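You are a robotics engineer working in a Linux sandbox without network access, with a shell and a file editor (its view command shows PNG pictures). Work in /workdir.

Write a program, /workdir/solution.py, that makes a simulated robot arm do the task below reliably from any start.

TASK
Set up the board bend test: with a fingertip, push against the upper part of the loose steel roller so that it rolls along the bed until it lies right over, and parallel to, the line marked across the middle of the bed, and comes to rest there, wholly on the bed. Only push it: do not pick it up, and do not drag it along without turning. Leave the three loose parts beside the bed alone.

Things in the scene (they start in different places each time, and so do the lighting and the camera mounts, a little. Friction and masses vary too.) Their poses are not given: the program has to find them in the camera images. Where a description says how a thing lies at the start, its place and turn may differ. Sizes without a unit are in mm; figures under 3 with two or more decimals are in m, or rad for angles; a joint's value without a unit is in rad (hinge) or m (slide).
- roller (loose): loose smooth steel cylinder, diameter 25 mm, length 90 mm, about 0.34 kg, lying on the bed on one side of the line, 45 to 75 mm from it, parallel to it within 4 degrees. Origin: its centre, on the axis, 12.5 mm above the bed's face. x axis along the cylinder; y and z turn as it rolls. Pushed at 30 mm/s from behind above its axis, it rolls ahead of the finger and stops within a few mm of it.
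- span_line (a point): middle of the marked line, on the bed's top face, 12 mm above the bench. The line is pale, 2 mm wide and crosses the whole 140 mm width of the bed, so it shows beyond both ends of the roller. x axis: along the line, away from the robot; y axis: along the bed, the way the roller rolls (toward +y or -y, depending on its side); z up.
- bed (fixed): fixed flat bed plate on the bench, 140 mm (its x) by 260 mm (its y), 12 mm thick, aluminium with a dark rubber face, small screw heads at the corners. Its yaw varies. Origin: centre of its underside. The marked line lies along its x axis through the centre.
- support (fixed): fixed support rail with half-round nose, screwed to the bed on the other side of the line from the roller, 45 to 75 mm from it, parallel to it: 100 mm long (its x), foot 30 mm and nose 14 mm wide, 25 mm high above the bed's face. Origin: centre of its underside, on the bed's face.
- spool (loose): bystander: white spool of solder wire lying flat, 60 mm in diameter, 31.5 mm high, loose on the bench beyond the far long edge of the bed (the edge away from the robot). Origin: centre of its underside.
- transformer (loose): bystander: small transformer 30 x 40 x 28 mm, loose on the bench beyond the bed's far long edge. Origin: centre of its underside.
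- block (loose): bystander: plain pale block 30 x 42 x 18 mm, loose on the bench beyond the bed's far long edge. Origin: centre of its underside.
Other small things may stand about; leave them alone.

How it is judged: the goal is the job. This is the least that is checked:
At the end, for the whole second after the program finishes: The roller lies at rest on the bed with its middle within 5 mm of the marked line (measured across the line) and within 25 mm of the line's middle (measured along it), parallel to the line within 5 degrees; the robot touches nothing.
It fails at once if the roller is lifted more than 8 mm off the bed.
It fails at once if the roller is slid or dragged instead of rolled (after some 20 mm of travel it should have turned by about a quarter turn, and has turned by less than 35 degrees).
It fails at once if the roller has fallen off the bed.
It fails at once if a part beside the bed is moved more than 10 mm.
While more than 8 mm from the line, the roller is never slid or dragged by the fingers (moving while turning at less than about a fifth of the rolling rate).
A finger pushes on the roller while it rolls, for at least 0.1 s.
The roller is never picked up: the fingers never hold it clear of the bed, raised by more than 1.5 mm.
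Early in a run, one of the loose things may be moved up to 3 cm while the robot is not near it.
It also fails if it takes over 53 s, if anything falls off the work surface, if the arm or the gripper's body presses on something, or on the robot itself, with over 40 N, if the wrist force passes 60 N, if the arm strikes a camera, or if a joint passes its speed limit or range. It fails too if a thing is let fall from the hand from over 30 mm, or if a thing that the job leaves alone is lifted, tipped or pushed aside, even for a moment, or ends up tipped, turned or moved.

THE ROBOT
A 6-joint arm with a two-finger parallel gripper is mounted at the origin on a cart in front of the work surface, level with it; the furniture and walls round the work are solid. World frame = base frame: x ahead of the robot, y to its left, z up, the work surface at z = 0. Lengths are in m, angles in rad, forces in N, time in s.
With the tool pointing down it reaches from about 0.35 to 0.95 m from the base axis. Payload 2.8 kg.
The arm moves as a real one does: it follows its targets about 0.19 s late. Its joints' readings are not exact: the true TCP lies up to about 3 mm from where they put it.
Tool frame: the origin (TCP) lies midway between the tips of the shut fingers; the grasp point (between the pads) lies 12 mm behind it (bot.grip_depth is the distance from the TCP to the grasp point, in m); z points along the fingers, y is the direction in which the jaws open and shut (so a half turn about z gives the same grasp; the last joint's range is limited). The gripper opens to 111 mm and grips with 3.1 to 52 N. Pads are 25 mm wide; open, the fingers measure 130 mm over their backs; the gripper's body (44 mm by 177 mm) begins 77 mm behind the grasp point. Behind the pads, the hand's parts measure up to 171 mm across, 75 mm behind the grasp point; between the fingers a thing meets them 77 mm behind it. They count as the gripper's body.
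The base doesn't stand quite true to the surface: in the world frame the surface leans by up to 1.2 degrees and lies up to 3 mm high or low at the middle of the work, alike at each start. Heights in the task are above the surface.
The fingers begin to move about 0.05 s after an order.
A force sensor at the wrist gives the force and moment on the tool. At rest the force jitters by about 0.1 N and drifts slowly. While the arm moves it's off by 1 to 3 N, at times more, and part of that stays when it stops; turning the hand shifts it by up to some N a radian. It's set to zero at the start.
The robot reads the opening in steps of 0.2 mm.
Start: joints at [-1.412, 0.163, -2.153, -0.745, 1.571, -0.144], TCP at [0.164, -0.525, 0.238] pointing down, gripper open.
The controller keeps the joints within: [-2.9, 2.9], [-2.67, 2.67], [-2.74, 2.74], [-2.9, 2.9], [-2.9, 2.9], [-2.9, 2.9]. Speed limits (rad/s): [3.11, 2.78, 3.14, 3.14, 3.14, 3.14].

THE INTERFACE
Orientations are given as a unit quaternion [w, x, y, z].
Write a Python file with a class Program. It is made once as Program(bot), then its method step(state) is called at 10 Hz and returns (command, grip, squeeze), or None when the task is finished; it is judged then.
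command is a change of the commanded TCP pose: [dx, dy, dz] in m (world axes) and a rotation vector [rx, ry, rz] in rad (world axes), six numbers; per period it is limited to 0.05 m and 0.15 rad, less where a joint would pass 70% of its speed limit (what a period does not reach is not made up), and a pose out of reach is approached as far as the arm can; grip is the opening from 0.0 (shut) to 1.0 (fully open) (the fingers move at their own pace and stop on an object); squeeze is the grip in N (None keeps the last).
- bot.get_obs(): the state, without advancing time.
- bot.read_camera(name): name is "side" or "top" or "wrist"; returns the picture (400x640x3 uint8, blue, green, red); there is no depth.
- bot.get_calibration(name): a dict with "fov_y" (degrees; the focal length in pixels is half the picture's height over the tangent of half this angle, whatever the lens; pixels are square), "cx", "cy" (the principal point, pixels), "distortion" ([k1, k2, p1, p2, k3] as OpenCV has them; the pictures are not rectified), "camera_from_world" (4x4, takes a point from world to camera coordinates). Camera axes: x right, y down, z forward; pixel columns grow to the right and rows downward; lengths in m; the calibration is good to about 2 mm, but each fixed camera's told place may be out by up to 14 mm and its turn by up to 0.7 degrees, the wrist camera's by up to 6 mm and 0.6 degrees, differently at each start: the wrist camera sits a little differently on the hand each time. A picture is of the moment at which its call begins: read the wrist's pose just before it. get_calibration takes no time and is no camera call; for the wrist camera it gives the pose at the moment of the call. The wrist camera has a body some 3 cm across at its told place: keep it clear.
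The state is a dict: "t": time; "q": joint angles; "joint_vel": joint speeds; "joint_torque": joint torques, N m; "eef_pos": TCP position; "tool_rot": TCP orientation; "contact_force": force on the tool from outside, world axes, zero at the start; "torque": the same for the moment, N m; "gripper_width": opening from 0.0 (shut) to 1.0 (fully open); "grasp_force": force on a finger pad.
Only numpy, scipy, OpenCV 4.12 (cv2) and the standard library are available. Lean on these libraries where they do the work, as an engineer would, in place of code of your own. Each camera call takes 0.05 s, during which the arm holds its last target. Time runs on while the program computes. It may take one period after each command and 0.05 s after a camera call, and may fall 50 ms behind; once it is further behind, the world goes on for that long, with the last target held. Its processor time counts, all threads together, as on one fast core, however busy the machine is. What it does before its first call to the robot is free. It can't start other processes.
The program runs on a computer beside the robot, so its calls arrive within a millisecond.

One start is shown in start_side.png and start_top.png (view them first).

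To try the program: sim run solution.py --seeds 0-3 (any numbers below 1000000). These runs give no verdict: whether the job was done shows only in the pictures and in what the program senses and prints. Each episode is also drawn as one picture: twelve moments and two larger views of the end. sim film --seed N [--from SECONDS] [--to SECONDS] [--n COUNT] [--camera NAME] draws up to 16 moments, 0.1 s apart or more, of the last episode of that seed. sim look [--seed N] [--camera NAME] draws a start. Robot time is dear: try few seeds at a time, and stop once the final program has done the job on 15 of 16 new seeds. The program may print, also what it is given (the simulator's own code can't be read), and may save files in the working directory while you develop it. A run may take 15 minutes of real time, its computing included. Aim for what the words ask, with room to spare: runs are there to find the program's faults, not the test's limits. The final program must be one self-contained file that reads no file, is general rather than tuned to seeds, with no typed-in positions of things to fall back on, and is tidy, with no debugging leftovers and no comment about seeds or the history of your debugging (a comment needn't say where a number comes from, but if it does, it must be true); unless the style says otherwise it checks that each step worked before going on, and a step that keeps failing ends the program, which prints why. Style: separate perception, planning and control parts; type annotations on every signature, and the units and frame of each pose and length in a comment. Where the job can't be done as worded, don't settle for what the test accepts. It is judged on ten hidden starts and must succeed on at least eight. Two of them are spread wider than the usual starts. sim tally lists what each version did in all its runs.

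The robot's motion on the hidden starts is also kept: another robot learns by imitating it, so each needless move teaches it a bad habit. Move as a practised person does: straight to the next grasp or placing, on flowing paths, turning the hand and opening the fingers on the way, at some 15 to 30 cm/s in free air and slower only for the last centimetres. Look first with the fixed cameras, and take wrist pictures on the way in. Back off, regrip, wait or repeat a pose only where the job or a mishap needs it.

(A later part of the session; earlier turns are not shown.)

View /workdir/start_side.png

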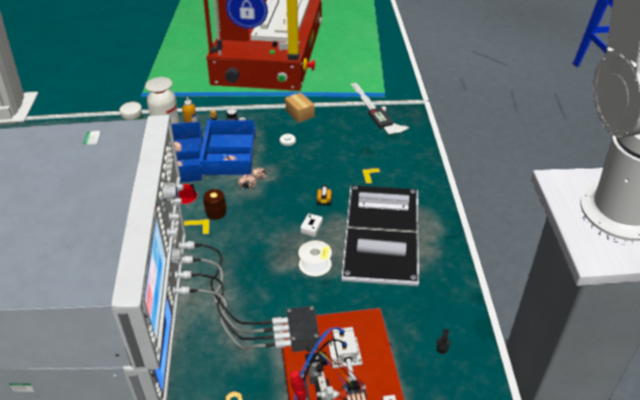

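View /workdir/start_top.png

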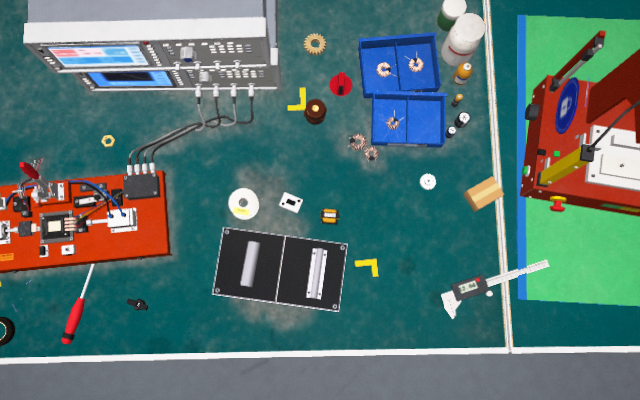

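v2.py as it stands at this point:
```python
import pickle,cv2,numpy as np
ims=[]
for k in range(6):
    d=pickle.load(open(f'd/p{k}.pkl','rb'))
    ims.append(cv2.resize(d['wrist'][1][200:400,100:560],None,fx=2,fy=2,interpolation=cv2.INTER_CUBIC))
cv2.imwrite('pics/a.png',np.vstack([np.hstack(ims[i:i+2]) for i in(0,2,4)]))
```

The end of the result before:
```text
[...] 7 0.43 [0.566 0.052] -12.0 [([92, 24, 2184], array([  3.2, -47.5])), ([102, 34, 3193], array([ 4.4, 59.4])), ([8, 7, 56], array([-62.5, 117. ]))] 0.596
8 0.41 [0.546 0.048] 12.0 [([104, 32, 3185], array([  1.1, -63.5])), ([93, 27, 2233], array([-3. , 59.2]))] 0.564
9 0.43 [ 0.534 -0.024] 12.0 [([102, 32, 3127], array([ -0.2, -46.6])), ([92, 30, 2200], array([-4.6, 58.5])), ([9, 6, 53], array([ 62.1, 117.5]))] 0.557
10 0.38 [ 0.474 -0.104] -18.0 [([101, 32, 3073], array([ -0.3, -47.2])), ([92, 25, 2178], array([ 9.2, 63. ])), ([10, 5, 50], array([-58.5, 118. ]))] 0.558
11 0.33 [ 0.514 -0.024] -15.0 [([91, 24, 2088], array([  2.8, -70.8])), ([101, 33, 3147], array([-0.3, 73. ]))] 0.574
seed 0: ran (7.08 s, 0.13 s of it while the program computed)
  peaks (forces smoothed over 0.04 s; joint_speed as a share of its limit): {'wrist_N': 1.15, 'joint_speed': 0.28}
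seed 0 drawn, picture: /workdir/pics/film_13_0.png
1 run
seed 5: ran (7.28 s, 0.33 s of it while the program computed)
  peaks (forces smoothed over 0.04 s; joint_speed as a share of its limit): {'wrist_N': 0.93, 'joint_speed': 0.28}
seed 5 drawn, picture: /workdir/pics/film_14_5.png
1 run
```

```bash
cd /workdir; cat > v4.py <<'E'
import pickle,cv2,numpy as np
ims=[]
for k in(0,1):
    B,ro,L=pickle.load(open(f'd/e{k}.pkl','rb'))
    I=[l for l in L if l[3] is not None]
    print([(l[0],round(l[1]['t'],2)) for l in I])
    ims+=[I[i][3] for i in(5,6,7,10,12,-1)]
for l in L: print(l[0],round(l[1]['t'],2),(l[1]['eef_pos']*1000).round(1),(l[4]*1000).round(1),l[1]['contact_force'].round(2),round(l[1]['gripper_width'],2))
cv2.imwrite('pics/a.png',np.vstack([np.hstack(ims[i:i+3]) for i in(0,3,6,9)]))
cv2.imwrite('pics/b.png',cv2.resize(ims[-1],None,fx=2.5,fy=2.5,interpolation=cv2.INTER_CUBIC))
E
python3 v4.py
```

View /workdir/pics/a.png

View /workdir/pics/b.png

View /workdir/pics/film_14_5.png

```text
[('start', 0.18), ('go', 0.53), ('go', 0.98), ('go', 1.43), ('go', 1.88), ('go', 2.33), ('go', 2.78), ('go', 3.23), ('down', 3.68), ('down', 3.93), ('down', 4.18), ('down', 4.43), ('down', 4.68), ('down', 4.93), ('still', 5.28), ('still', 5.63)]
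[('start', 0.38), ('go', 0.73), ('go', 1.18), ('go', 1.63), ('go', 2.08), ('go', 2.53), ('go', 2.98), ('go', 3.43), ('down', 3.88), ('down', 4.13), ('down', 4.38), ('down', 4.63), ('down', 4.88), ('down', 5.13), ('still', 5.48), ('still', 5.83)]
start 0.38 [ 163.9 -524.5  237.8] [ 164.  -524.5  237.9] [-0.11  0.1   0.01] 1.0
go 0.43 [ 163.9 -524.5  237.8] [ 164.  -524.5  237.9] [-0.06  0.07 -0.04] 1.0
go 0.53 [ 163.9 -524.5  237.8] [ 165.  -522.5  237.6] [-0.16  0.17 -0.01] 0.98
go 0.63 [ 163.9 -524.5  237.8] [ 168.1 -516.5  236.9] [-0.02  0.   -0.06] 0.88
go 0.73 [ 164.5 -521.1  235.8] [ 173.  -507.   235.7] [-0.97 -0.95 -0.22] 0.77
go 0.88 [ 170.1 -510.9  235.4] [ 179.7 -494.1  234.2] [ 0.77  0.34 -0.61] 0.61
go 0.98 [ 175.2 -502.3  235.4] [ 187.9 -478.1  232.2] [-2.23  0.82  1.21] 0.49
go 1.08 [ 182.3 -489.1  233.6] [ 197.6 -459.3  230. ] [-2.14  0.15  0.7 ] 0.38
go 1.18 [ 190.9 -472.7  231.8] [ 208.5 -438.   227.4] [-1.2   1.25  1.38] 0.27
go 1.33 [ 204.5 -446.9  229.6] [ 220.7 -414.5  224.6] [-0.44  0.94 -0.68] 0.11
go 1.43 [ 213.4 -429.9  227.3] [ 233.8 -389.   221.5] [-0.2  -1.18 -0.16] 0.02
go 1.53 [ 224.7 -407.7  224. ] [ 247.8 -361.9  218.2] [ 1.22 -1.15 -0.68] 0.0
go 1.63 [ 237.8 -382.7  221.2] [ 262.5 -333.4  214.7] [-0.18  2.16 -1.22] 0.0
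go 1.78 [ 256.8 -346.2  217.7] [ 277.8 -303.7  211.2] [-1.59 -1.91  0.17] 0.0
go 1.88 [ 268.5 -323.9  214.9] [ 293.5 -273.2  207.5] [-1.18 -0.18  0.2 ] 0.0
go 1.98 [ 282.5 -296.7  211.2] [ 309.5 -242.2  203.7] [-0.48 -1.01  1.94] 0.0
go 2.08 [ 298.1 -267.3  207.9] [ 325.6 -210.9  199.9] [2.92 0.69 2.32] 0.0
go 2.23 [ 319.3 -225.7  203.1] [ 341.7 -179.5  196.1] [ 0.57  0.04 -0.27] 0.0
go 2.33 [ 332.1 -201.8  201.3] [ 357.7 -148.5  192.4] [-1.88 -1.34 -0.52] 0.0
go 2.43 [ 347.4 -174.1  200.3] [ 373.5 -118.   188.7] [-1.98 -3.24 -0.37] 0.0
go 2.53 [ 363.1 -144.3  197.3] [388.7 -88.4 185.1] [ 0.81 -1.86  0.71] 0.0
go 2.68 [ 379.9 -101.7  188.4] [403.4 -59.8 181.7] [1.14 0.32 1.83] 0.0
go 2.78 [390.1 -78.7 184.9] [417.4 -32.7 178.4] [ 1.29 -0.27  1.06] 0.0
go 2.88 [403.6 -53.9 182.8] [430.5  -7.2 175.3] [ 0.19 -1.09 -0.57] 0.0
go 2.98 [416.8 -28.2 179.6] [442.7  16.3 172.5] [ 1.9  -2.16  1.78] 0.0
go 3.13 [432.9   5.2 174.5] [453.6  37.6 169.9] [-0.07 -1.94  0.51] 0.0
go 3.23 [441.9  22.6 172.9] [463.3  56.3 167.6] [ 1.22 -0.72  1.73] 0.0
go 3.33 [451.7  40.8 171.4] [471.5  72.3 165.7] [-0.92 -1.16  2.77] 0.0
go 3.43 [460.5  58.3 169.1] [478.2  85.3 164.1] [-1.65 -0.94  0.24] 0.0
go 3.58 [471.1  78.5 166.2] [483.1  94.8 163. ] [-0.1 -0.5 -0.6] 0.0
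go 3.68 [477.4  87.3 165.5] [486.2 100.8 162.2] [ 0.64  0.72 -0.26] 0.0
down 3.78 [482.6  94.6 164.6] [487.2 102.8 162. ] [ 0.68 -0.6  -0.34] 0.0
down 3.88 [485.4  99.4 163.3] [487.2 102.8 159.8] [ 0.6  -0.22 -0.32] 0.0
down 4.03 [486.1 101.8 160.7] [487.2 102.8 153.9] [ 0.42 -0.74  0.44] 0.0
down 4.13 [488.3 102.2 159.3] [487.2 102.8 144.8] [-0.77  0.31 -0.11] 0.0
down 4.28 [491.3 102.4 151.4] [487.2 102.8 133.5] [ 0.28 -0.18  1.  ] 0.0
down 4.38 [490.3 102.5 142.8] [487.2 102.8 120.6] [ 0.87 -0.78  1.13] 0.0
down 4.53 [489.7 102.5 127.1] [487.2 102.8 107. ] [-1.28 -0.63 -0.09] 0.0
down 4.63 [490.2 102.5 117.7] [487.2 102.8  93.4] [ 1.3   0.14 -0.28] 0.0
down 4.78 [489.6 102.5 100. ] [487.2 102.8  80.5] [-1.84 -1.02 -0.37] 0.0
down 4.88 [489.9 102.5  90.4] [487.2 102.8  69.2] [-1.31  1.33 -0.48] 0.0
down 5.03 [489.3 102.5  74.6] [487.2 102.8  60.1] [ 0.33  0.91 -0.51] 0.0
down 5.13 [489.3 102.5  67. ] [487.2 102.8  54.2] [ 0.99 -0.3   0.61] 0.0
still 5.28 [487.9 102.4  57.1] [487.2 102.8  52. ] [ 0.38 -0.53 -0.19] 0.0
still 5.38 [487.5 102.4  54.1] [487.2 102.8  52. ] [ 0.33  0.03 -0.59] 0.0
still 5.48 [487.6 102.2  53.3] [487.2 102.8  52. ] [ 0.25 -0.7  -0.51] 0.0
still 5.63 [487.9 102.2  53.5] [487.2 102.8  52. ] [ 0.14 -0.67 -0.18] 0.0
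still 5.73 [487.8 102.2  53.4] [487.2 102.8  52. ] [ 0.46 -0.43 -0.03] 0.0
still 5.83 [487.6 102.2  53.1] [487.2 102.8  52. ] [ 0.1  -0.79  0.14] 0.0
```

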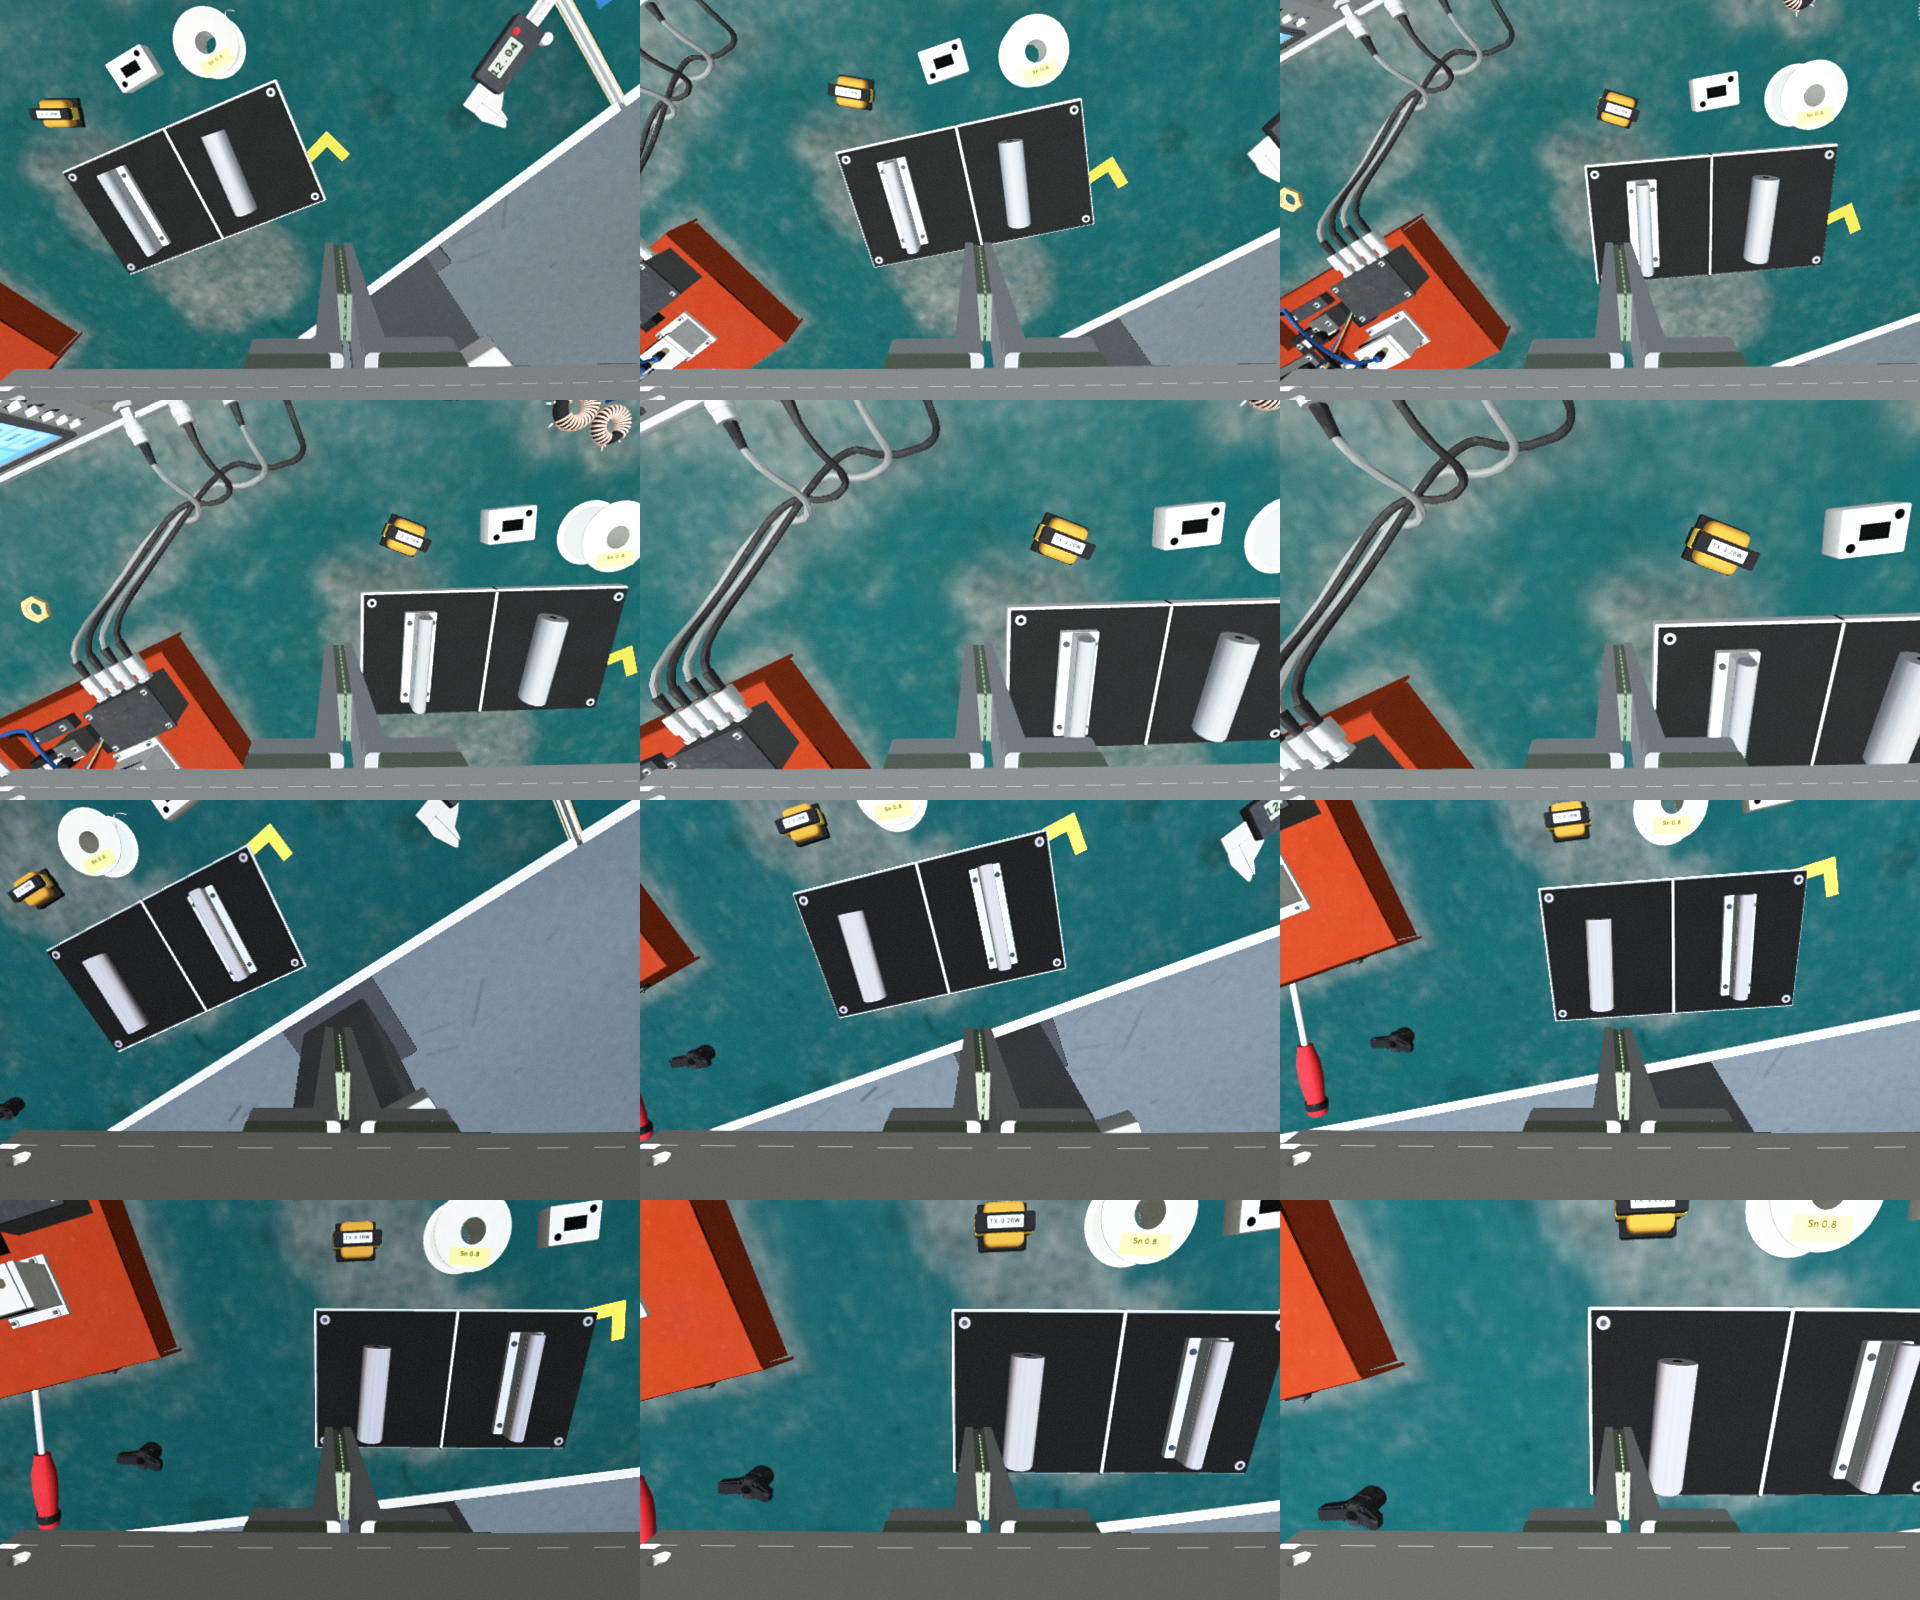

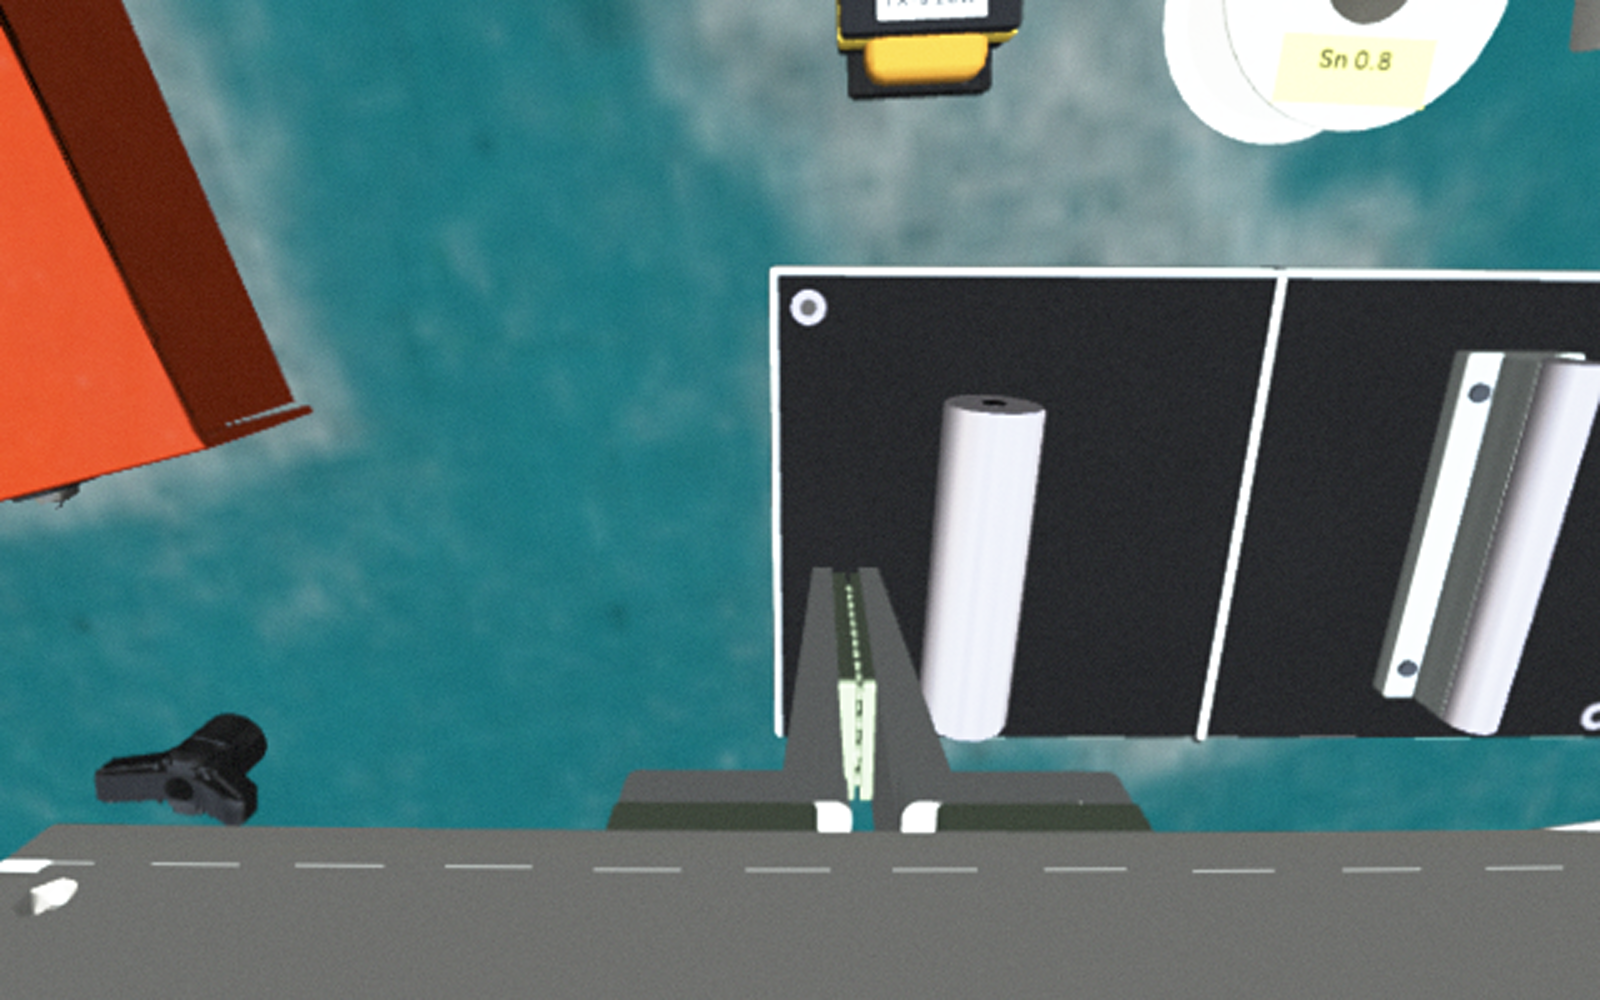

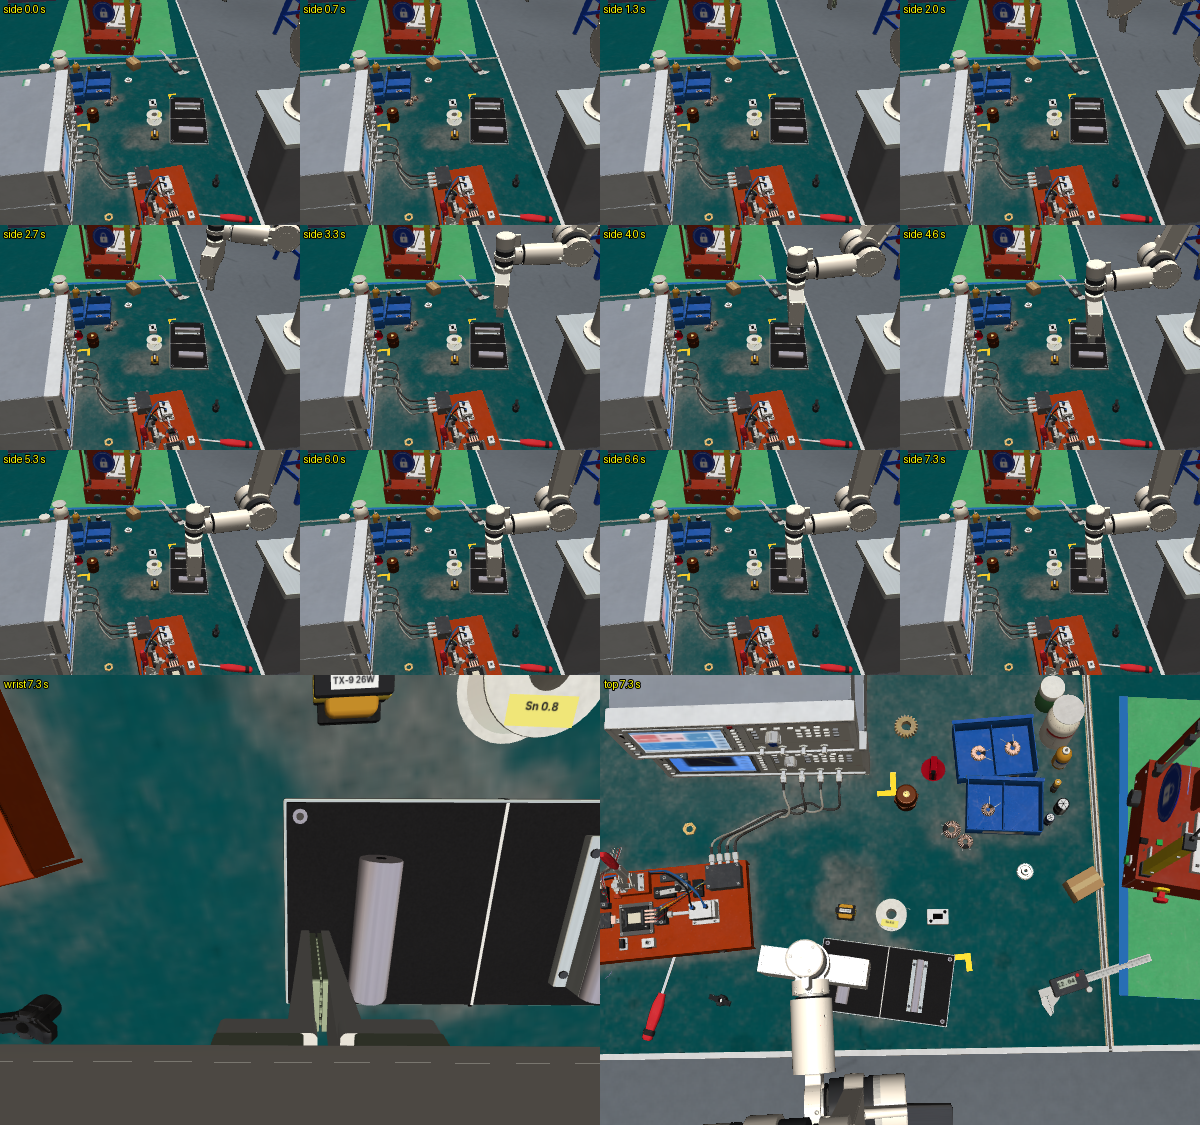

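```bash
cd /workdir; cat > solution.py <<'E'
"""Roll the loose steel roller onto the bed's marked line with the shut fingertips.

The top camera finds the bed and the roller roughly.  On the way in and all through the push the
wrist camera measures both against the hand, and the push eases off as the roller nears the line.

Lengths are in m, angles in rad, times in s, forces in N, picture places in px (column, row).
A pose named a_from_b is a 4x4 matrix that takes points from frame b to frame a.  The frames:
  world   the robot's base
  bed     origin in the middle of the marked line, on the bed's face; x along the line, away from
          the robot; y along the bed; z up
  tool    origin at the TCP; z along the fingers; y the way the jaws open
  camera  x right, y down, z forward
"""
from __future__ import annotations

from dataclasses import dataclass, replace
from typing import Any, Callable, Generator, Optional

import cv2
import numpy as np
from scipy.ndimage import gaussian_filter1d, map_coordinates
from scipy.optimize import least_squares
from scipy.spatial.transform import Rotation

Array = np.ndarray
Command = tuple[Array, float, float]  # pose change (m and rad, world axes), opening (0..1), grip (N)
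Motion = Generator[Command, None, None]

# The things (m).
BED_THICKNESS = 0.012
RUBBER_HALF = (0.0685, 0.1285)  # half size of the dark face inside the pale rim, along bed x and y
LINE_HALF_WIDTH = 0.001
ROLLER_RADIUS = 0.0125
ROLLER_HALF_LENGTH = 0.045
SUPPORT_HALF_SIZE = (0.050, 0.015)  # of its foot, along bed x and y
NOSE_HALF_WIDTH = 0.007

# The hand (m, tool frame).
PAD_END_Z = -0.0477  # the pads' pale upper ends
PAD_END_Y = 0.057  # their middles, either side, with the gripper fully open
PAD_END_HALF_SIZE = (0.0100, 0.0014)  # along tool x and y
TIP_HALF_THICKNESS = 0.007  # of the shut fingertips, along tool y
# Corners of convex solids that enclose the shut fingers and the body, to tell what they hide.
HAND_SOLIDS = (
    np.array([(x, s * y, z) for x in (-0.016, 0.016) for s in (-1, 1)
              for y, z in ((0.009, 0.002), (0.016, -0.080))]),
    np.array([(x, y, z) for x in (-0.030, 0.021) for y in (-0.034, 0.034) for z in (-0.074, -0.100)]),
    np.array([(x, y, z) for x in (-0.030, 0.025) for y in (-0.100, 0.100) for z in (-0.086, -0.100)]),
)


class StepFailed(Exception):
    """A step of the job did not work; the message says why."""


def make_pose(position: Any, rotation: Rotation = Rotation.identity()) -> Array:
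    """Pose of a frame with this origin (m) and orientation in its parent frame."""
    pose = np.eye(4)
    pose[:3, :3] = rotation.as_matrix()
    pose[:3, 3] = position
    return pose


def transform(a_from_b: Array, points: Any) -> Array:
    """Points (m) of frame b in frame a."""
    return np.asarray(points) @ a_from_b[:3, :3].T + a_from_b[:3, 3]


def about_z(angle: float) -> Rotation:
    """Turn (rad) about the z axis."""
    return Rotation.from_rotvec([0.0, 0.0, angle])


def tool_pose(state: dict) -> Array:
    """world_from_tool as the joints' readings give it."""
    return make_pose(state["eef_pos"], Rotation.from_quat(state["tool_rot"], scalar_first=True))


# ------------------------------------------------------------------------------------ perception


@dataclass(frozen=True)
class Roller:
    """The roller on the bed: its middle (m) and its axis' angle to the line (rad), bed frame."""

    x: float
    y: float
    skew: float

    def pose(self) -> Array:
        """bed_from_roller, with x along the roller's axis and z up."""
        return make_pose([self.x, self.y, ROLLER_RADIUS], about_z(self.skew))


@dataclass(frozen=True)
class Scene:
    """What is known of the work."""

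    world_from_bed: Array
    roller: Roller
    support_y: float  # m, bed frame


class View:
    """One picture and the camera that took it."""

    def __init__(self, picture: Array, calibration: dict, camera_from_world: Array) -> None:
        focal = picture.shape[0] / 2 / np.tan(np.radians(calibration["fov_y"]) / 2)  # px
        self.matrix = np.array([[focal, 0, calibration["cx"]], [0, focal, calibration["cy"]], [0, 0, 1]])
        self.distortion = np.asarray(calibration["distortion"], float)
        self.camera_from_world = camera_from_world
        self.picture = picture
        self.brightness = cv2.max(cv2.max(picture[..., 0], picture[..., 1]), picture[..., 2]).astype(np.float32)
        self.hidden = np.zeros(picture.shape[:2], np.uint8)

    def centre(self) -> Array:
        """The camera's place (m, world frame)."""
        return np.linalg.inv(self.camera_from_world)[:3, 3]

    def project(self, points: Array) -> Array:
        """Picture places (px) of points (m, world frame)."""
        seen = transform(self.camera_from_world, points)
        return cv2.projectPoints(seen, np.zeros(3), np.zeros(3), self.matrix, self.distortion)[0][:, 0]

    def hide(self, corners: Array) -> None:
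        """Leave out the part of the picture behind a convex solid (corners in m, world frame)."""
        cv2.fillConvexPoly(self.hidden, cv2.convexHull(self.project(corners).astype(np.int32)), 1)

    def shows(self, places: Array) -> Array:
        """Which places (px) lie in the picture and are not hidden."""
        return map_coordinates(self.hidden, (places[..., 1], places[..., 0]), order=0, cval=1) == 0

    def plan(self, world_from_plane: Array, half_size: tuple[float, float], cell: float,
             image: Optional[Array] = None) -> Array:
        """The brightness (or image) redrawn on a plane: columns along its x, rows along its y.

        half_size and cell are in m; the plane's origin is the middle cell.
        """
        columns, rows = (round(half / cell) for half in half_size)
        plane_from_cell = np.array([[cell, 0, -columns * cell], [0, cell, -rows * cell], [0, 0, 1]])
        camera_from_cell = (self.camera_from_world @ world_from_plane)[:3, [0, 1, 3]] @ plane_from_cell
        maps = cv2.initUndistortRectifyMap(self.matrix, self.distortion, np.linalg.inv(camera_from_cell),
                                           np.eye(3), (2 * columns + 1, 2 * rows + 1), cv2.CV_32FC1)
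        source = self.brightness if image is None else image
        return cv2.remap(source, *maps, cv2.INTER_LINEAR, borderMode=cv2.BORDER_REPLICATE)


def cell_place(plan: Array, column: float, row: float, cell: float) -> Array:
    """Place (m, in the plane's frame) of a cell of a plan; cell is its size (m)."""
    return np.array([column - plan.shape[1] // 2, row - plan.shape[0] // 2, 0.0]) * cell


def outline_kernel(half_size: tuple[float, float], band: float, yaw: float, cell: float) -> Array:
    """Filter giving the mean just inside a rectangle's outline less the mean just outside it.

    half_size, band (the width averaged over) and cell are in m; yaw (rad) turns the rectangle.
    """
    reach = int((np.hypot(*half_size) + band) / cell) + 1
    x, y = np.meshgrid(*[np.arange(-reach, reach + 1) * cell] * 2)
    beyond = np.maximum(abs(x * np.cos(yaw) + y * np.sin(yaw)) - half_size[0],
                        abs(y * np.cos(yaw) - x * np.sin(yaw)) - half_size[1])
    inside, outside = (-band < beyond) & (beyond <= 0), (0 < beyond) & (beyond < band)
    return (inside / inside.sum() - outside / outside.sum()).astype(np.float32)


def locate_wrist_camera(view: View, world_from_tool: Array) -> Optional[Array]:
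    """tool_from_camera, its place corrected by where the open pads' pale ends show."""
    cell = 0.00025  # m
    told = np.linalg.inv(view.camera_from_world @ world_from_tool)
    kernel = outline_kernel(PAD_END_HALF_SIZE, 0.0012, 0.0, cell)
    seen = []  # m, tool frame: where the rays to the two ends meet the plane they should lie in
    for side in (-1, 1):
        expected = np.array([0.0, side * PAD_END_Y, PAD_END_Z])
        plan = view.plan(world_from_tool @ make_pose(expected), (0.026, 0.016), cell,
                         view.picture[..., 1].astype(np.float32))
        _, contrast, _, best = cv2.minMaxLoc(cv2.filter2D(plan, -1, kernel))
        if contrast < 15:
            return None
        seen.append(expected + cell_place(plan, *best, cell))
    scale = 2 * PAD_END_Y / np.linalg.norm(seen[1] - seen[0])
    place = np.array([0.0, 0.0, PAD_END_Z]) - scale * (np.mean(seen, axis=0) - told[:3, 3])
    if np.linalg.norm(place - told[:3, 3]) > 0.014:
        return None
    return make_pose(place, Rotation.from_matrix(told[:3, :3]))


def search_bed(view: View, world_from_area: Array, half_size: tuple[float, float], yaws: Array) -> Optional[Array]:
    """Rough world_from_bed: the best dark rectangle in an area (half_size in m), among yaws (rad)."""
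    cell = 0.005  # m
    plan = view.plan(world_from_area, half_size, cell, cv2.GaussianBlur(view.brightness, (0, 0), 1.0))
    bench = np.percentile(plan, 65)
    darkness = 1 - np.minimum(plan / np.float32(bench), 1)
    matches = []
    for yaw in yaws:
        _, score, _, best = cv2.minMaxLoc(cv2.filter2D(darkness, -1, outline_kernel(RUBBER_HALF, 0.015, yaw, cell)))
        matches.append((score, yaw, best))
    score, yaw, best = max(matches)
    return world_from_area @ make_pose(cell_place(plan, *best, cell), about_z(yaw)) if score > 0.15 else None


def find_edges(view: View, points: Array, darkward: Array, reach: int) -> tuple[Array, Array, Array]:
    """Look within reach (px) of each point for a fall in brightness along its direction darkward.

    points (m) and darkward (unit) are in the world frame.  Returns the edges' places (px), their
    normals in the picture, and which were found.
    """
    places = view.project(points)
    normals = view.project(points + 0.001 * darkward) - places
    normals /= np.linalg.norm(normals, axis=1, keepdims=True)
    offsets = np.arange(-reach, reach + 0.1, 0.25)  # px
    scans = places[:, None] + offsets[:, None] * normals[:, None]
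    profiles = map_coordinates(view.brightness, (scans[..., 1], scans[..., 0]), order=1, mode="nearest")
    fall = -4 * gaussian_filter1d(np.log(profiles + 40), 2.5, axis=1, order=1, mode="nearest")  # per px
    best = fall.argmax(axis=1)
    found = (fall.max(axis=1) > 0.08) & view.shows(scans).all(axis=1)
    return places + offsets[best, None] * normals, normals, found


def fit_outline(view: View, outline: Callable[[Array], tuple[Array, Array]], leeway: Array,
                reaches: tuple[int, ...]) -> tuple[Array, Array]:
    """Fit an outline's parameters, starting from zero, to the picture's edges.

    outline gives its points (m) and darkward directions, world frame; leeway is how far each
    parameter may be expected to change; reaches (px) has one entry for each round.  Returns the
    parameters and which of the points lie on an edge.
    """
    values = np.zeros(len(leeway))
    for reach in reaches:
        edges, normals, found = find_edges(view, *outline(values), reach)

        def misses(trial: Array) -> Array:
            return np.sum((view.project(outline(trial)[0]) - edges) * normals, axis=1)  # px

        start = misses(values)
        slopes = np.column_stack([(misses(values + 1e-3 * step) - start) / 1e-3 for step in np.diag(leeway)])
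        system = np.vstack([slopes[found], np.eye(len(leeway))])
        wanted = -np.concatenate([start[found], values / leeway])
        change = least_squares(lambda u: system @ u - wanted, np.zeros(len(leeway)), lambda u: system,
                               loss="cauchy", f_scale=reach / 5, max_nfev=15).x
        values = values + change * leeway
    return values, found & (abs(misses(values)) < 1.2)


def bed_outline() -> tuple[Array, Array, Array]:
    """Points (m) on the bed's edges, their darkward directions (bed frame), and which are the line's."""
    along_x, along_y = np.linspace(-0.064, 0.064, 24), np.linspace(-0.122, 0.122, 30)
    rows = []
    for side in (-1, 1):
        rows += [(side * RUBBER_HALF[0], y, 0, -side, 0, 0, 0) for y in along_y]
        rows += [(x, side * RUBBER_HALF[1], 0, 0, -side, 0, 0) for x in along_x]
        rows += [(x, side * LINE_HALF_WIDTH, 0, 0, side, 0, 1) for x in along_x]
    table = np.array(rows)
    return table[:, :3], table[:, 3:6], table[:, 6] > 0


BED_POINTS, BED_DARKWARD, BED_ON_LINE = bed_outline()


def fit_bed(view: View, world_from_bed: Array, leeway: Array, reaches: tuple[int, ...]) -> Optional[Array]:
    """world_from_bed fitted to the rim and the line; leeway is in m (3) and rad (3), bed axes."""
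    def moved(change: Array) -> Array:
        return world_from_bed @ make_pose(change[:3], Rotation.from_rotvec(change[3:]))

    def outline(change: Array) -> tuple[Array, Array]:
        pose = moved(change)
        return transform(pose, BED_POINTS), BED_DARKWARD @ pose[:3, :3].T

    change, matched = fit_outline(view, outline, leeway, reaches)
    across = BED_DARKWARD[:, 1] != 0
    enough = matched[~across].sum() >= 15 and matched[across & ~BED_ON_LINE].sum() >= 12
    return moved(change) if enough and matched[BED_ON_LINE].sum() >= 4 else None


def search_bars(view: View, world_from_bed: Array) -> list[tuple[float, Roller]]:
    """The long bright things on the bed: each one's area seen from above (m^2) and rough pose."""
    cell = 0.001  # m
    plan = view.plan(world_from_bed @ make_pose([0, 0, ROLLER_RADIUS]), (0.066, 0.124), cell)
    rubber, steel = np.percentile(plan, [40, 92])
    bright = (plan > rubber + 0.35 * (steel - rubber)).astype(np.uint8)
    bright = cv2.morphologyEx(bright, cv2.MORPH_OPEN, np.ones((7, 15), np.uint8))
    bars = []
    for contour in cv2.findContours(bright, cv2.RETR_EXTERNAL, cv2.CHAIN_APPROX_SIMPLE)[0]:
        blob = cv2.moments(cv2.convexHull(contour))
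        if 1100e-6 < blob["m00"] * cell ** 2 < 5000e-6:
            x, y, _ = cell_place(plan, blob["m10"] / blob["m00"], blob["m01"] / blob["m00"], cell)
            skew = np.arctan2(2 * blob["mu11"], blob["mu20"] - blob["mu02"]) / 2
            bars.append((blob["m00"] * cell ** 2, Roller(x, y, skew)))
    return bars


def fit_roller(view: View, world_from_bed: Array, guess: Roller, reaches: tuple[int, ...]) -> Optional[Roller]:
    """The roller fitted to its two long outlines and the top of its two ends."""
    camera = transform(np.linalg.inv(world_from_bed), view.centre())  # m, bed frame
    stations = np.linspace(-0.041, 0.041, 24)  # m along the axis
    arc = np.linspace(-0.3, 0.3, 4)  # rad from the top

    def moved(change: Array) -> Roller:
        return Roller(guess.x + change[0], guess.y + change[1], guess.skew + change[2])

    def outline(change: Array) -> tuple[Array, Array]:
        bed_from_roller = moved(change).pose()
        _, across, up = transform(np.linalg.inv(bed_from_roller), camera)
        points, darkward = [], []  # roller frame
        for side in (-1, 1):
            tangent = np.arctan2(across, up) + side * np.arccos(ROLLER_RADIUS / np.hypot(across, up))
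            radial = np.array([0.0, np.sin(tangent), np.cos(tangent)])
            points += [np.outer(stations, [1, 0, 0]) + ROLLER_RADIUS * radial,
                       np.column_stack([np.full(len(arc), side * ROLLER_HALF_LENGTH),
                                        ROLLER_RADIUS * np.sin(arc), ROLLER_RADIUS * np.cos(arc)])]
            darkward += [np.tile(radial, (len(stations), 1)), np.tile([side, 0.0, 0.0], (len(arc), 1))]
        pose = world_from_bed @ bed_from_roller
        return transform(pose, np.vstack(points)), np.vstack(darkward) @ pose[:3, :3].T

    change, matched = fit_outline(view, outline, np.array([0.004, 0.010, 0.05]), reaches)
    sides = matched.reshape(2, -1)[:, :len(stations)].sum(axis=1)
    return moved(change) if sides.min() >= 5 and sides.sum() >= 20 else None


def survey(view: View) -> Optional[Scene]:
    """The scene from the top camera, searched for all over the bench in front of the robot."""
    area = make_pose([0.58, 0.0, BED_THICKNESS])
    rough = search_bed(view, area, (0.38, 0.48), np.radians(np.arange(-60, 61, 5)))
    if rough is None:
        return None
    world_from_bed = fit_bed(view, rough, np.array([0.01, 0.01, 1e-4, 1e-3, 1e-3, 0.05]), (5, 3))
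    if world_from_bed is None:
        return None
    bars = sorted(search_bars(view, world_from_bed), key=lambda bar: bar[0])
    if len(bars) != 2:
        return None
    (_, roller), (_, support) = bars  # the support covers a third more of the bed than the roller
    return Scene(world_from_bed, roller, support.y)


def acquire(view: View, scene: Scene) -> Optional[Scene]:
    """The scene from the wrist camera, when the bed and the roller may each be some cm off."""
    rough = search_bed(view, scene.world_from_bed, (0.13, 0.19), np.radians([-3, 0, 3]))
    if rough is None:
        return None
    world_from_bed = fit_bed(view, rough, np.array([0.01, 0.01, 0.01, 0.02, 0.02, 0.05]), (10, 5, 3))
    if world_from_bed is None:
        return None
    for _, bar in search_bars(view, world_from_bed):
        if abs(bar.y - scene.support_y) > ROLLER_RADIUS + SUPPORT_HALF_SIZE[1]:
            roller = fit_roller(view, world_from_bed, bar, (8, 3))
            if roller is not None:
                return replace(scene, world_from_bed=world_from_bed, roller=roller)
    return None


def track(view: View, scene: Scene) -> Optional[Scene]:
    """The scene from the wrist camera, when it is known to a few mm."""
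    world_from_bed = fit_bed(view, scene.world_from_bed, np.array([0.002, 0.002, 0.002, 0.003, 0.003, 0.005]), (6, 3))
    if world_from_bed is None:
        return None
    roller = fit_roller(view, world_from_bed, scene.roller, (12, 3))
    return None if roller is None else replace(scene, world_from_bed=world_from_bed, roller=roller)
E
cat > t1.py <<'E'
import pickle,time,sys
from solution import *
def desc(s):
    if s is None: return None
    B=s.world_from_bed;return (B[:3,3]*1000).round(1),Rotation.from_matrix(B[:3,:3]).as_euler('xyz',degrees=True).round(2),np.round([s.roller.x*1e3,s.roller.y*1e3,np.degrees(s.roller.skew),s.support_y*1e3],2)
if __name__=='__main__':
  S={};C={}
  for k in range(12):
    d=pickle.load(open(f'd/p{k}.pkl','rb'));c,im=d['top'];t=time.process_time()
    S[k]=survey(View(im,c,c['camera_from_world']));t=time.process_time()-t
    c,im=d['wrist'];W=tool_pose(d['obs']);v=View(im,c,c['camera_from_world']);C[k]=locate_wrist_camera(v,W)
    print(k,desc(S[k]),round(t,2),((C[k]-np.linalg.inv(v.camera_from_world@W))[:3,3]*1000).round(1))
  for e,k in((0,0),(1,5)):
    B,ro,L=pickle.load(open(f'd/e{e}.pkl','rb'));s=S[k];lock=False
    for l in [l for l in L if l[3] is not None][4:]:
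        t=time.process_time();W=tool_pose(l[1]);v=View(l[3],l[2],np.linalg.inv(W@C[k]))
        for h in HAND_SOLIDS:v.hide(transform(W,h))
        n=(track if lock else acquire)(v,s)
        print(l[0],(W[:3,3]*1000).round(),desc(n),round(time.process_time()-t,3))
        lock=n is not None
        if lock:s=n
    im=l[3].copy();im[v.hidden>0,2]//=2
    im=cv2.resize(im,None,fx=2.5,fy=2.5,interpolation=cv2.INTER_CUBIC)
    for p in v.project(transform(s.world_from_bed,BED_POINTS)):cv2.circle(im,tuple(((p+.5)*2.5-.5).round().astype(int)),1,(0,0,255),-1)
    cv2.imwrite('pics/b.png',im)
E
OMP_NUM_THREADS=1 python3 t1.py
```

View /workdir/pics/b.png

```text
0 (array([591. , -24.6,  12. ]), array([ -0.  ,   0.  , -19.96]), array([ -0.47, -48.41,  -3.26,  71.54])) 0.3 [ 2.2 -1.7  2.2]
1 (array([528.4,  70.1,  12. ]), array([-0.  ,  0.  , 17.98]), array([-1.450e+00, -6.364e+01,  3.000e-02,  4.351e+01])) 0.28 [2.6 4.3 1.5]
2 (array([436.3, -46.4,  12. ]), array([0.  , 0.  , 3.34]), array([ -1.86, -62.71,  -0.38,  47.5 ])) 0.28 [-1.8  0.1  3.2]
3 (array([562.1, -75.4,  12. ]), array([ -0.  ,   0.  , -16.25]), array([ -0.15, -52.96,  -2.68,  64.63])) 0.28 [ 3.9 -0.6 -0.3]
4 None 0.28 [-1.6  0.1 -4.4]
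5 (array([474.8,  -4.4,  12. ]), array([ 0.  ,  0.  , -9.08]), array([ -4.31,  72.74,  -1.72, -64.01])) 0.28 [-4.8 -1.3 -2.3]
6 (array([445.1, -66.4,  12. ]), array([ 0.  ,  0.  , -4.71]), array([  1.53,  47.95,   2.12, -55.75])) 0.27 [-1.3 -1.6  4.8]
7 (array([569.3,  54. ,  12. ]), array([ -0.  ,   0.  , -10.57]), array([ -1.26, -49.68,  -1.35,  56.72])) 0.28 [-1.1  1.8  2. ]
8 (array([549.,  49.,  12.]), array([-0.  ,  0.  , 11.34]), array([ -6.68,  58.71,  -1.21, -64.01])) 0.28 [0.5 2.2 1.7]
9 (array([536.5, -22.4,  12. ]), array([ 0.  ,  0.  , 10.86]), array([ -8.65,  57.43,  -2.98, -47.97])) 0.29 [-1.3 -2.2  2.2]
10 (array([ 476.1, -104.7,   12. ]), array([  0.  ,   0.  , -18.81]), array([  6.01,  62.92,  -0.42, -47.03])) 0.29 [ 3.6 -1.6 -1. ]
11 (array([517.9, -23.6,  12. ]), array([ -0.  ,   0.  , -14.26]), array([ -1.93, -72.14,  -1.17,  71.59])) 0.28 [ 2.7  4.1 -2.3]
go [ 384. -270.  213.] (array([583.5, -19. ,   1. ]), array([  1.31,  -1.09, -19.52]), array([  1.06, -46.71,  -3.75,  71.54])) 0.061
go [ 486. -145.  194.] (array([581. , -22.5,   1.6]), array([  1.55,  -1.11, -19.59]), array([  1.02, -46.95,  -3.37,  71.54])) 0.027
go [585. -31. 183.] (array([579.3, -25.3,   2.8]), array([  0.98,  -1.75, -19.61]), array([  1.11, -47.54,  -3.31,  71.54])) 0.027
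go [658.  56. 173.] (array([578.8, -26.5,   2.9]), array([  0.28,  -1.74, -19.44]), array([  0.87, -48.29,  -3.17,  71.54])) 0.036
down [693.  96. 164.] (array([578.8, -26.9,   3.2]), array([  0.28,  -1.61, -19.48]), array([  0.89, -48.25,  -3.13,  71.54])) 0.026
down [695.  98. 158.] (array([578.8, -26.8,   3.4]), array([  0.26,  -1.57, -19.48]), array([  0.84, -48.33,  -3.22,  71.54])) 0.022
down [699.  99. 144.] (array([578.7, -26.9,   3.4]), array([  0.24,  -1.45, -19.48]), array([  0.64, -48.4 ,  -3.19,  71.54])) 0.021
down [697.  99. 116.] (array([578.7, -27. ,   3.6]), array([  0.17,  -1.42, -19.43]), array([  0.64, -48.53,  -3.32,  71.54])) 0.023
down [696.  99.  89.] None 0.012
down [696.  99.  66.] None 0.041
still [696.  99.  53.] None 0.037
still [696.  99.  53.] None 0.037
go [ 298. -267.  208.] (array([477.9,  -3.3,  -3.7]), array([ 0.56, -0.62, -8.93]), array([ -6.06,  77.47,  -1.57, -64.01])) 0.053
go [ 363. -144.  197.] (array([475.6,  -6.4,  -1.9]), array([ 0.64, -0.62, -9.01]), array([ -6.51,  76.85,  -2.11, -64.01])) 0.023
go [417. -28. 180.] (array([ 4.738e+02, -9.100e+00,  2.000e-01]), array([ 0.56, -1.43, -9.09]), array([ -6.18,  77.08,  -2.16, -64.01])) 0.025
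go [461.  58. 169.] (array([473.1,  -9.3,   0.9]), array([-0.99, -1.48, -8.99]), array([ -6.18,  75.36,  -2.1 , -64.01])) 0.022
down [485.  99. 163.] (array([472.8, -10.1,   1.4]), array([-1.01, -1.52, -8.96]), array([ -6.52,  75.13,  -1.95, -64.01])) 0.021
down [488. 102. 159.] (array([472.7, -10.1,   1.5]), array([-1.02, -1.55, -8.95]), array([ -6.51,  75.13,  -1.91, -64.01])) 0.021
down [490. 103. 143.] (array([472.6,  -9.9,   1.7]), array([-1.03, -1.57, -8.92]), array([ -6.48,  75.02,  -1.93, -64.01])) 0.021
down [490. 103. 118.] (array([472.6,  -9.7,   2.2]), array([-1.03, -1.55, -8.95]), array([ -6.54,  74.94,  -1.91, -64.01])) 0.021
down [490. 103.  90.] (array([472.6,  -9.5,   2.7]), array([-0.98, -1.56, -8.94]), array([ -6.43,  74.85,  -1.77, -64.01])) 0.021
down [489. 102.  67.] (array([472.6,  -9.4,   3.1]), array([-0.96, -1.59, -8.95]), array([ -6.58,  74.84,  -1.71, -64.01])) 0.021
still [488. 102.  53.] (array([472.5,  -9.3,   5.4]), array([-0.96, -1.56, -9.05]), array([ -6.16,  75.32,  -1.73, -64.01])) 0.021
still [488. 102.  53.] (array([472.4,  -9.2,   5.5]), array([-0.96, -1.52, -9.09]), array([ -6.23,  75.32,  -1.73, -64.01])) 0.022
```

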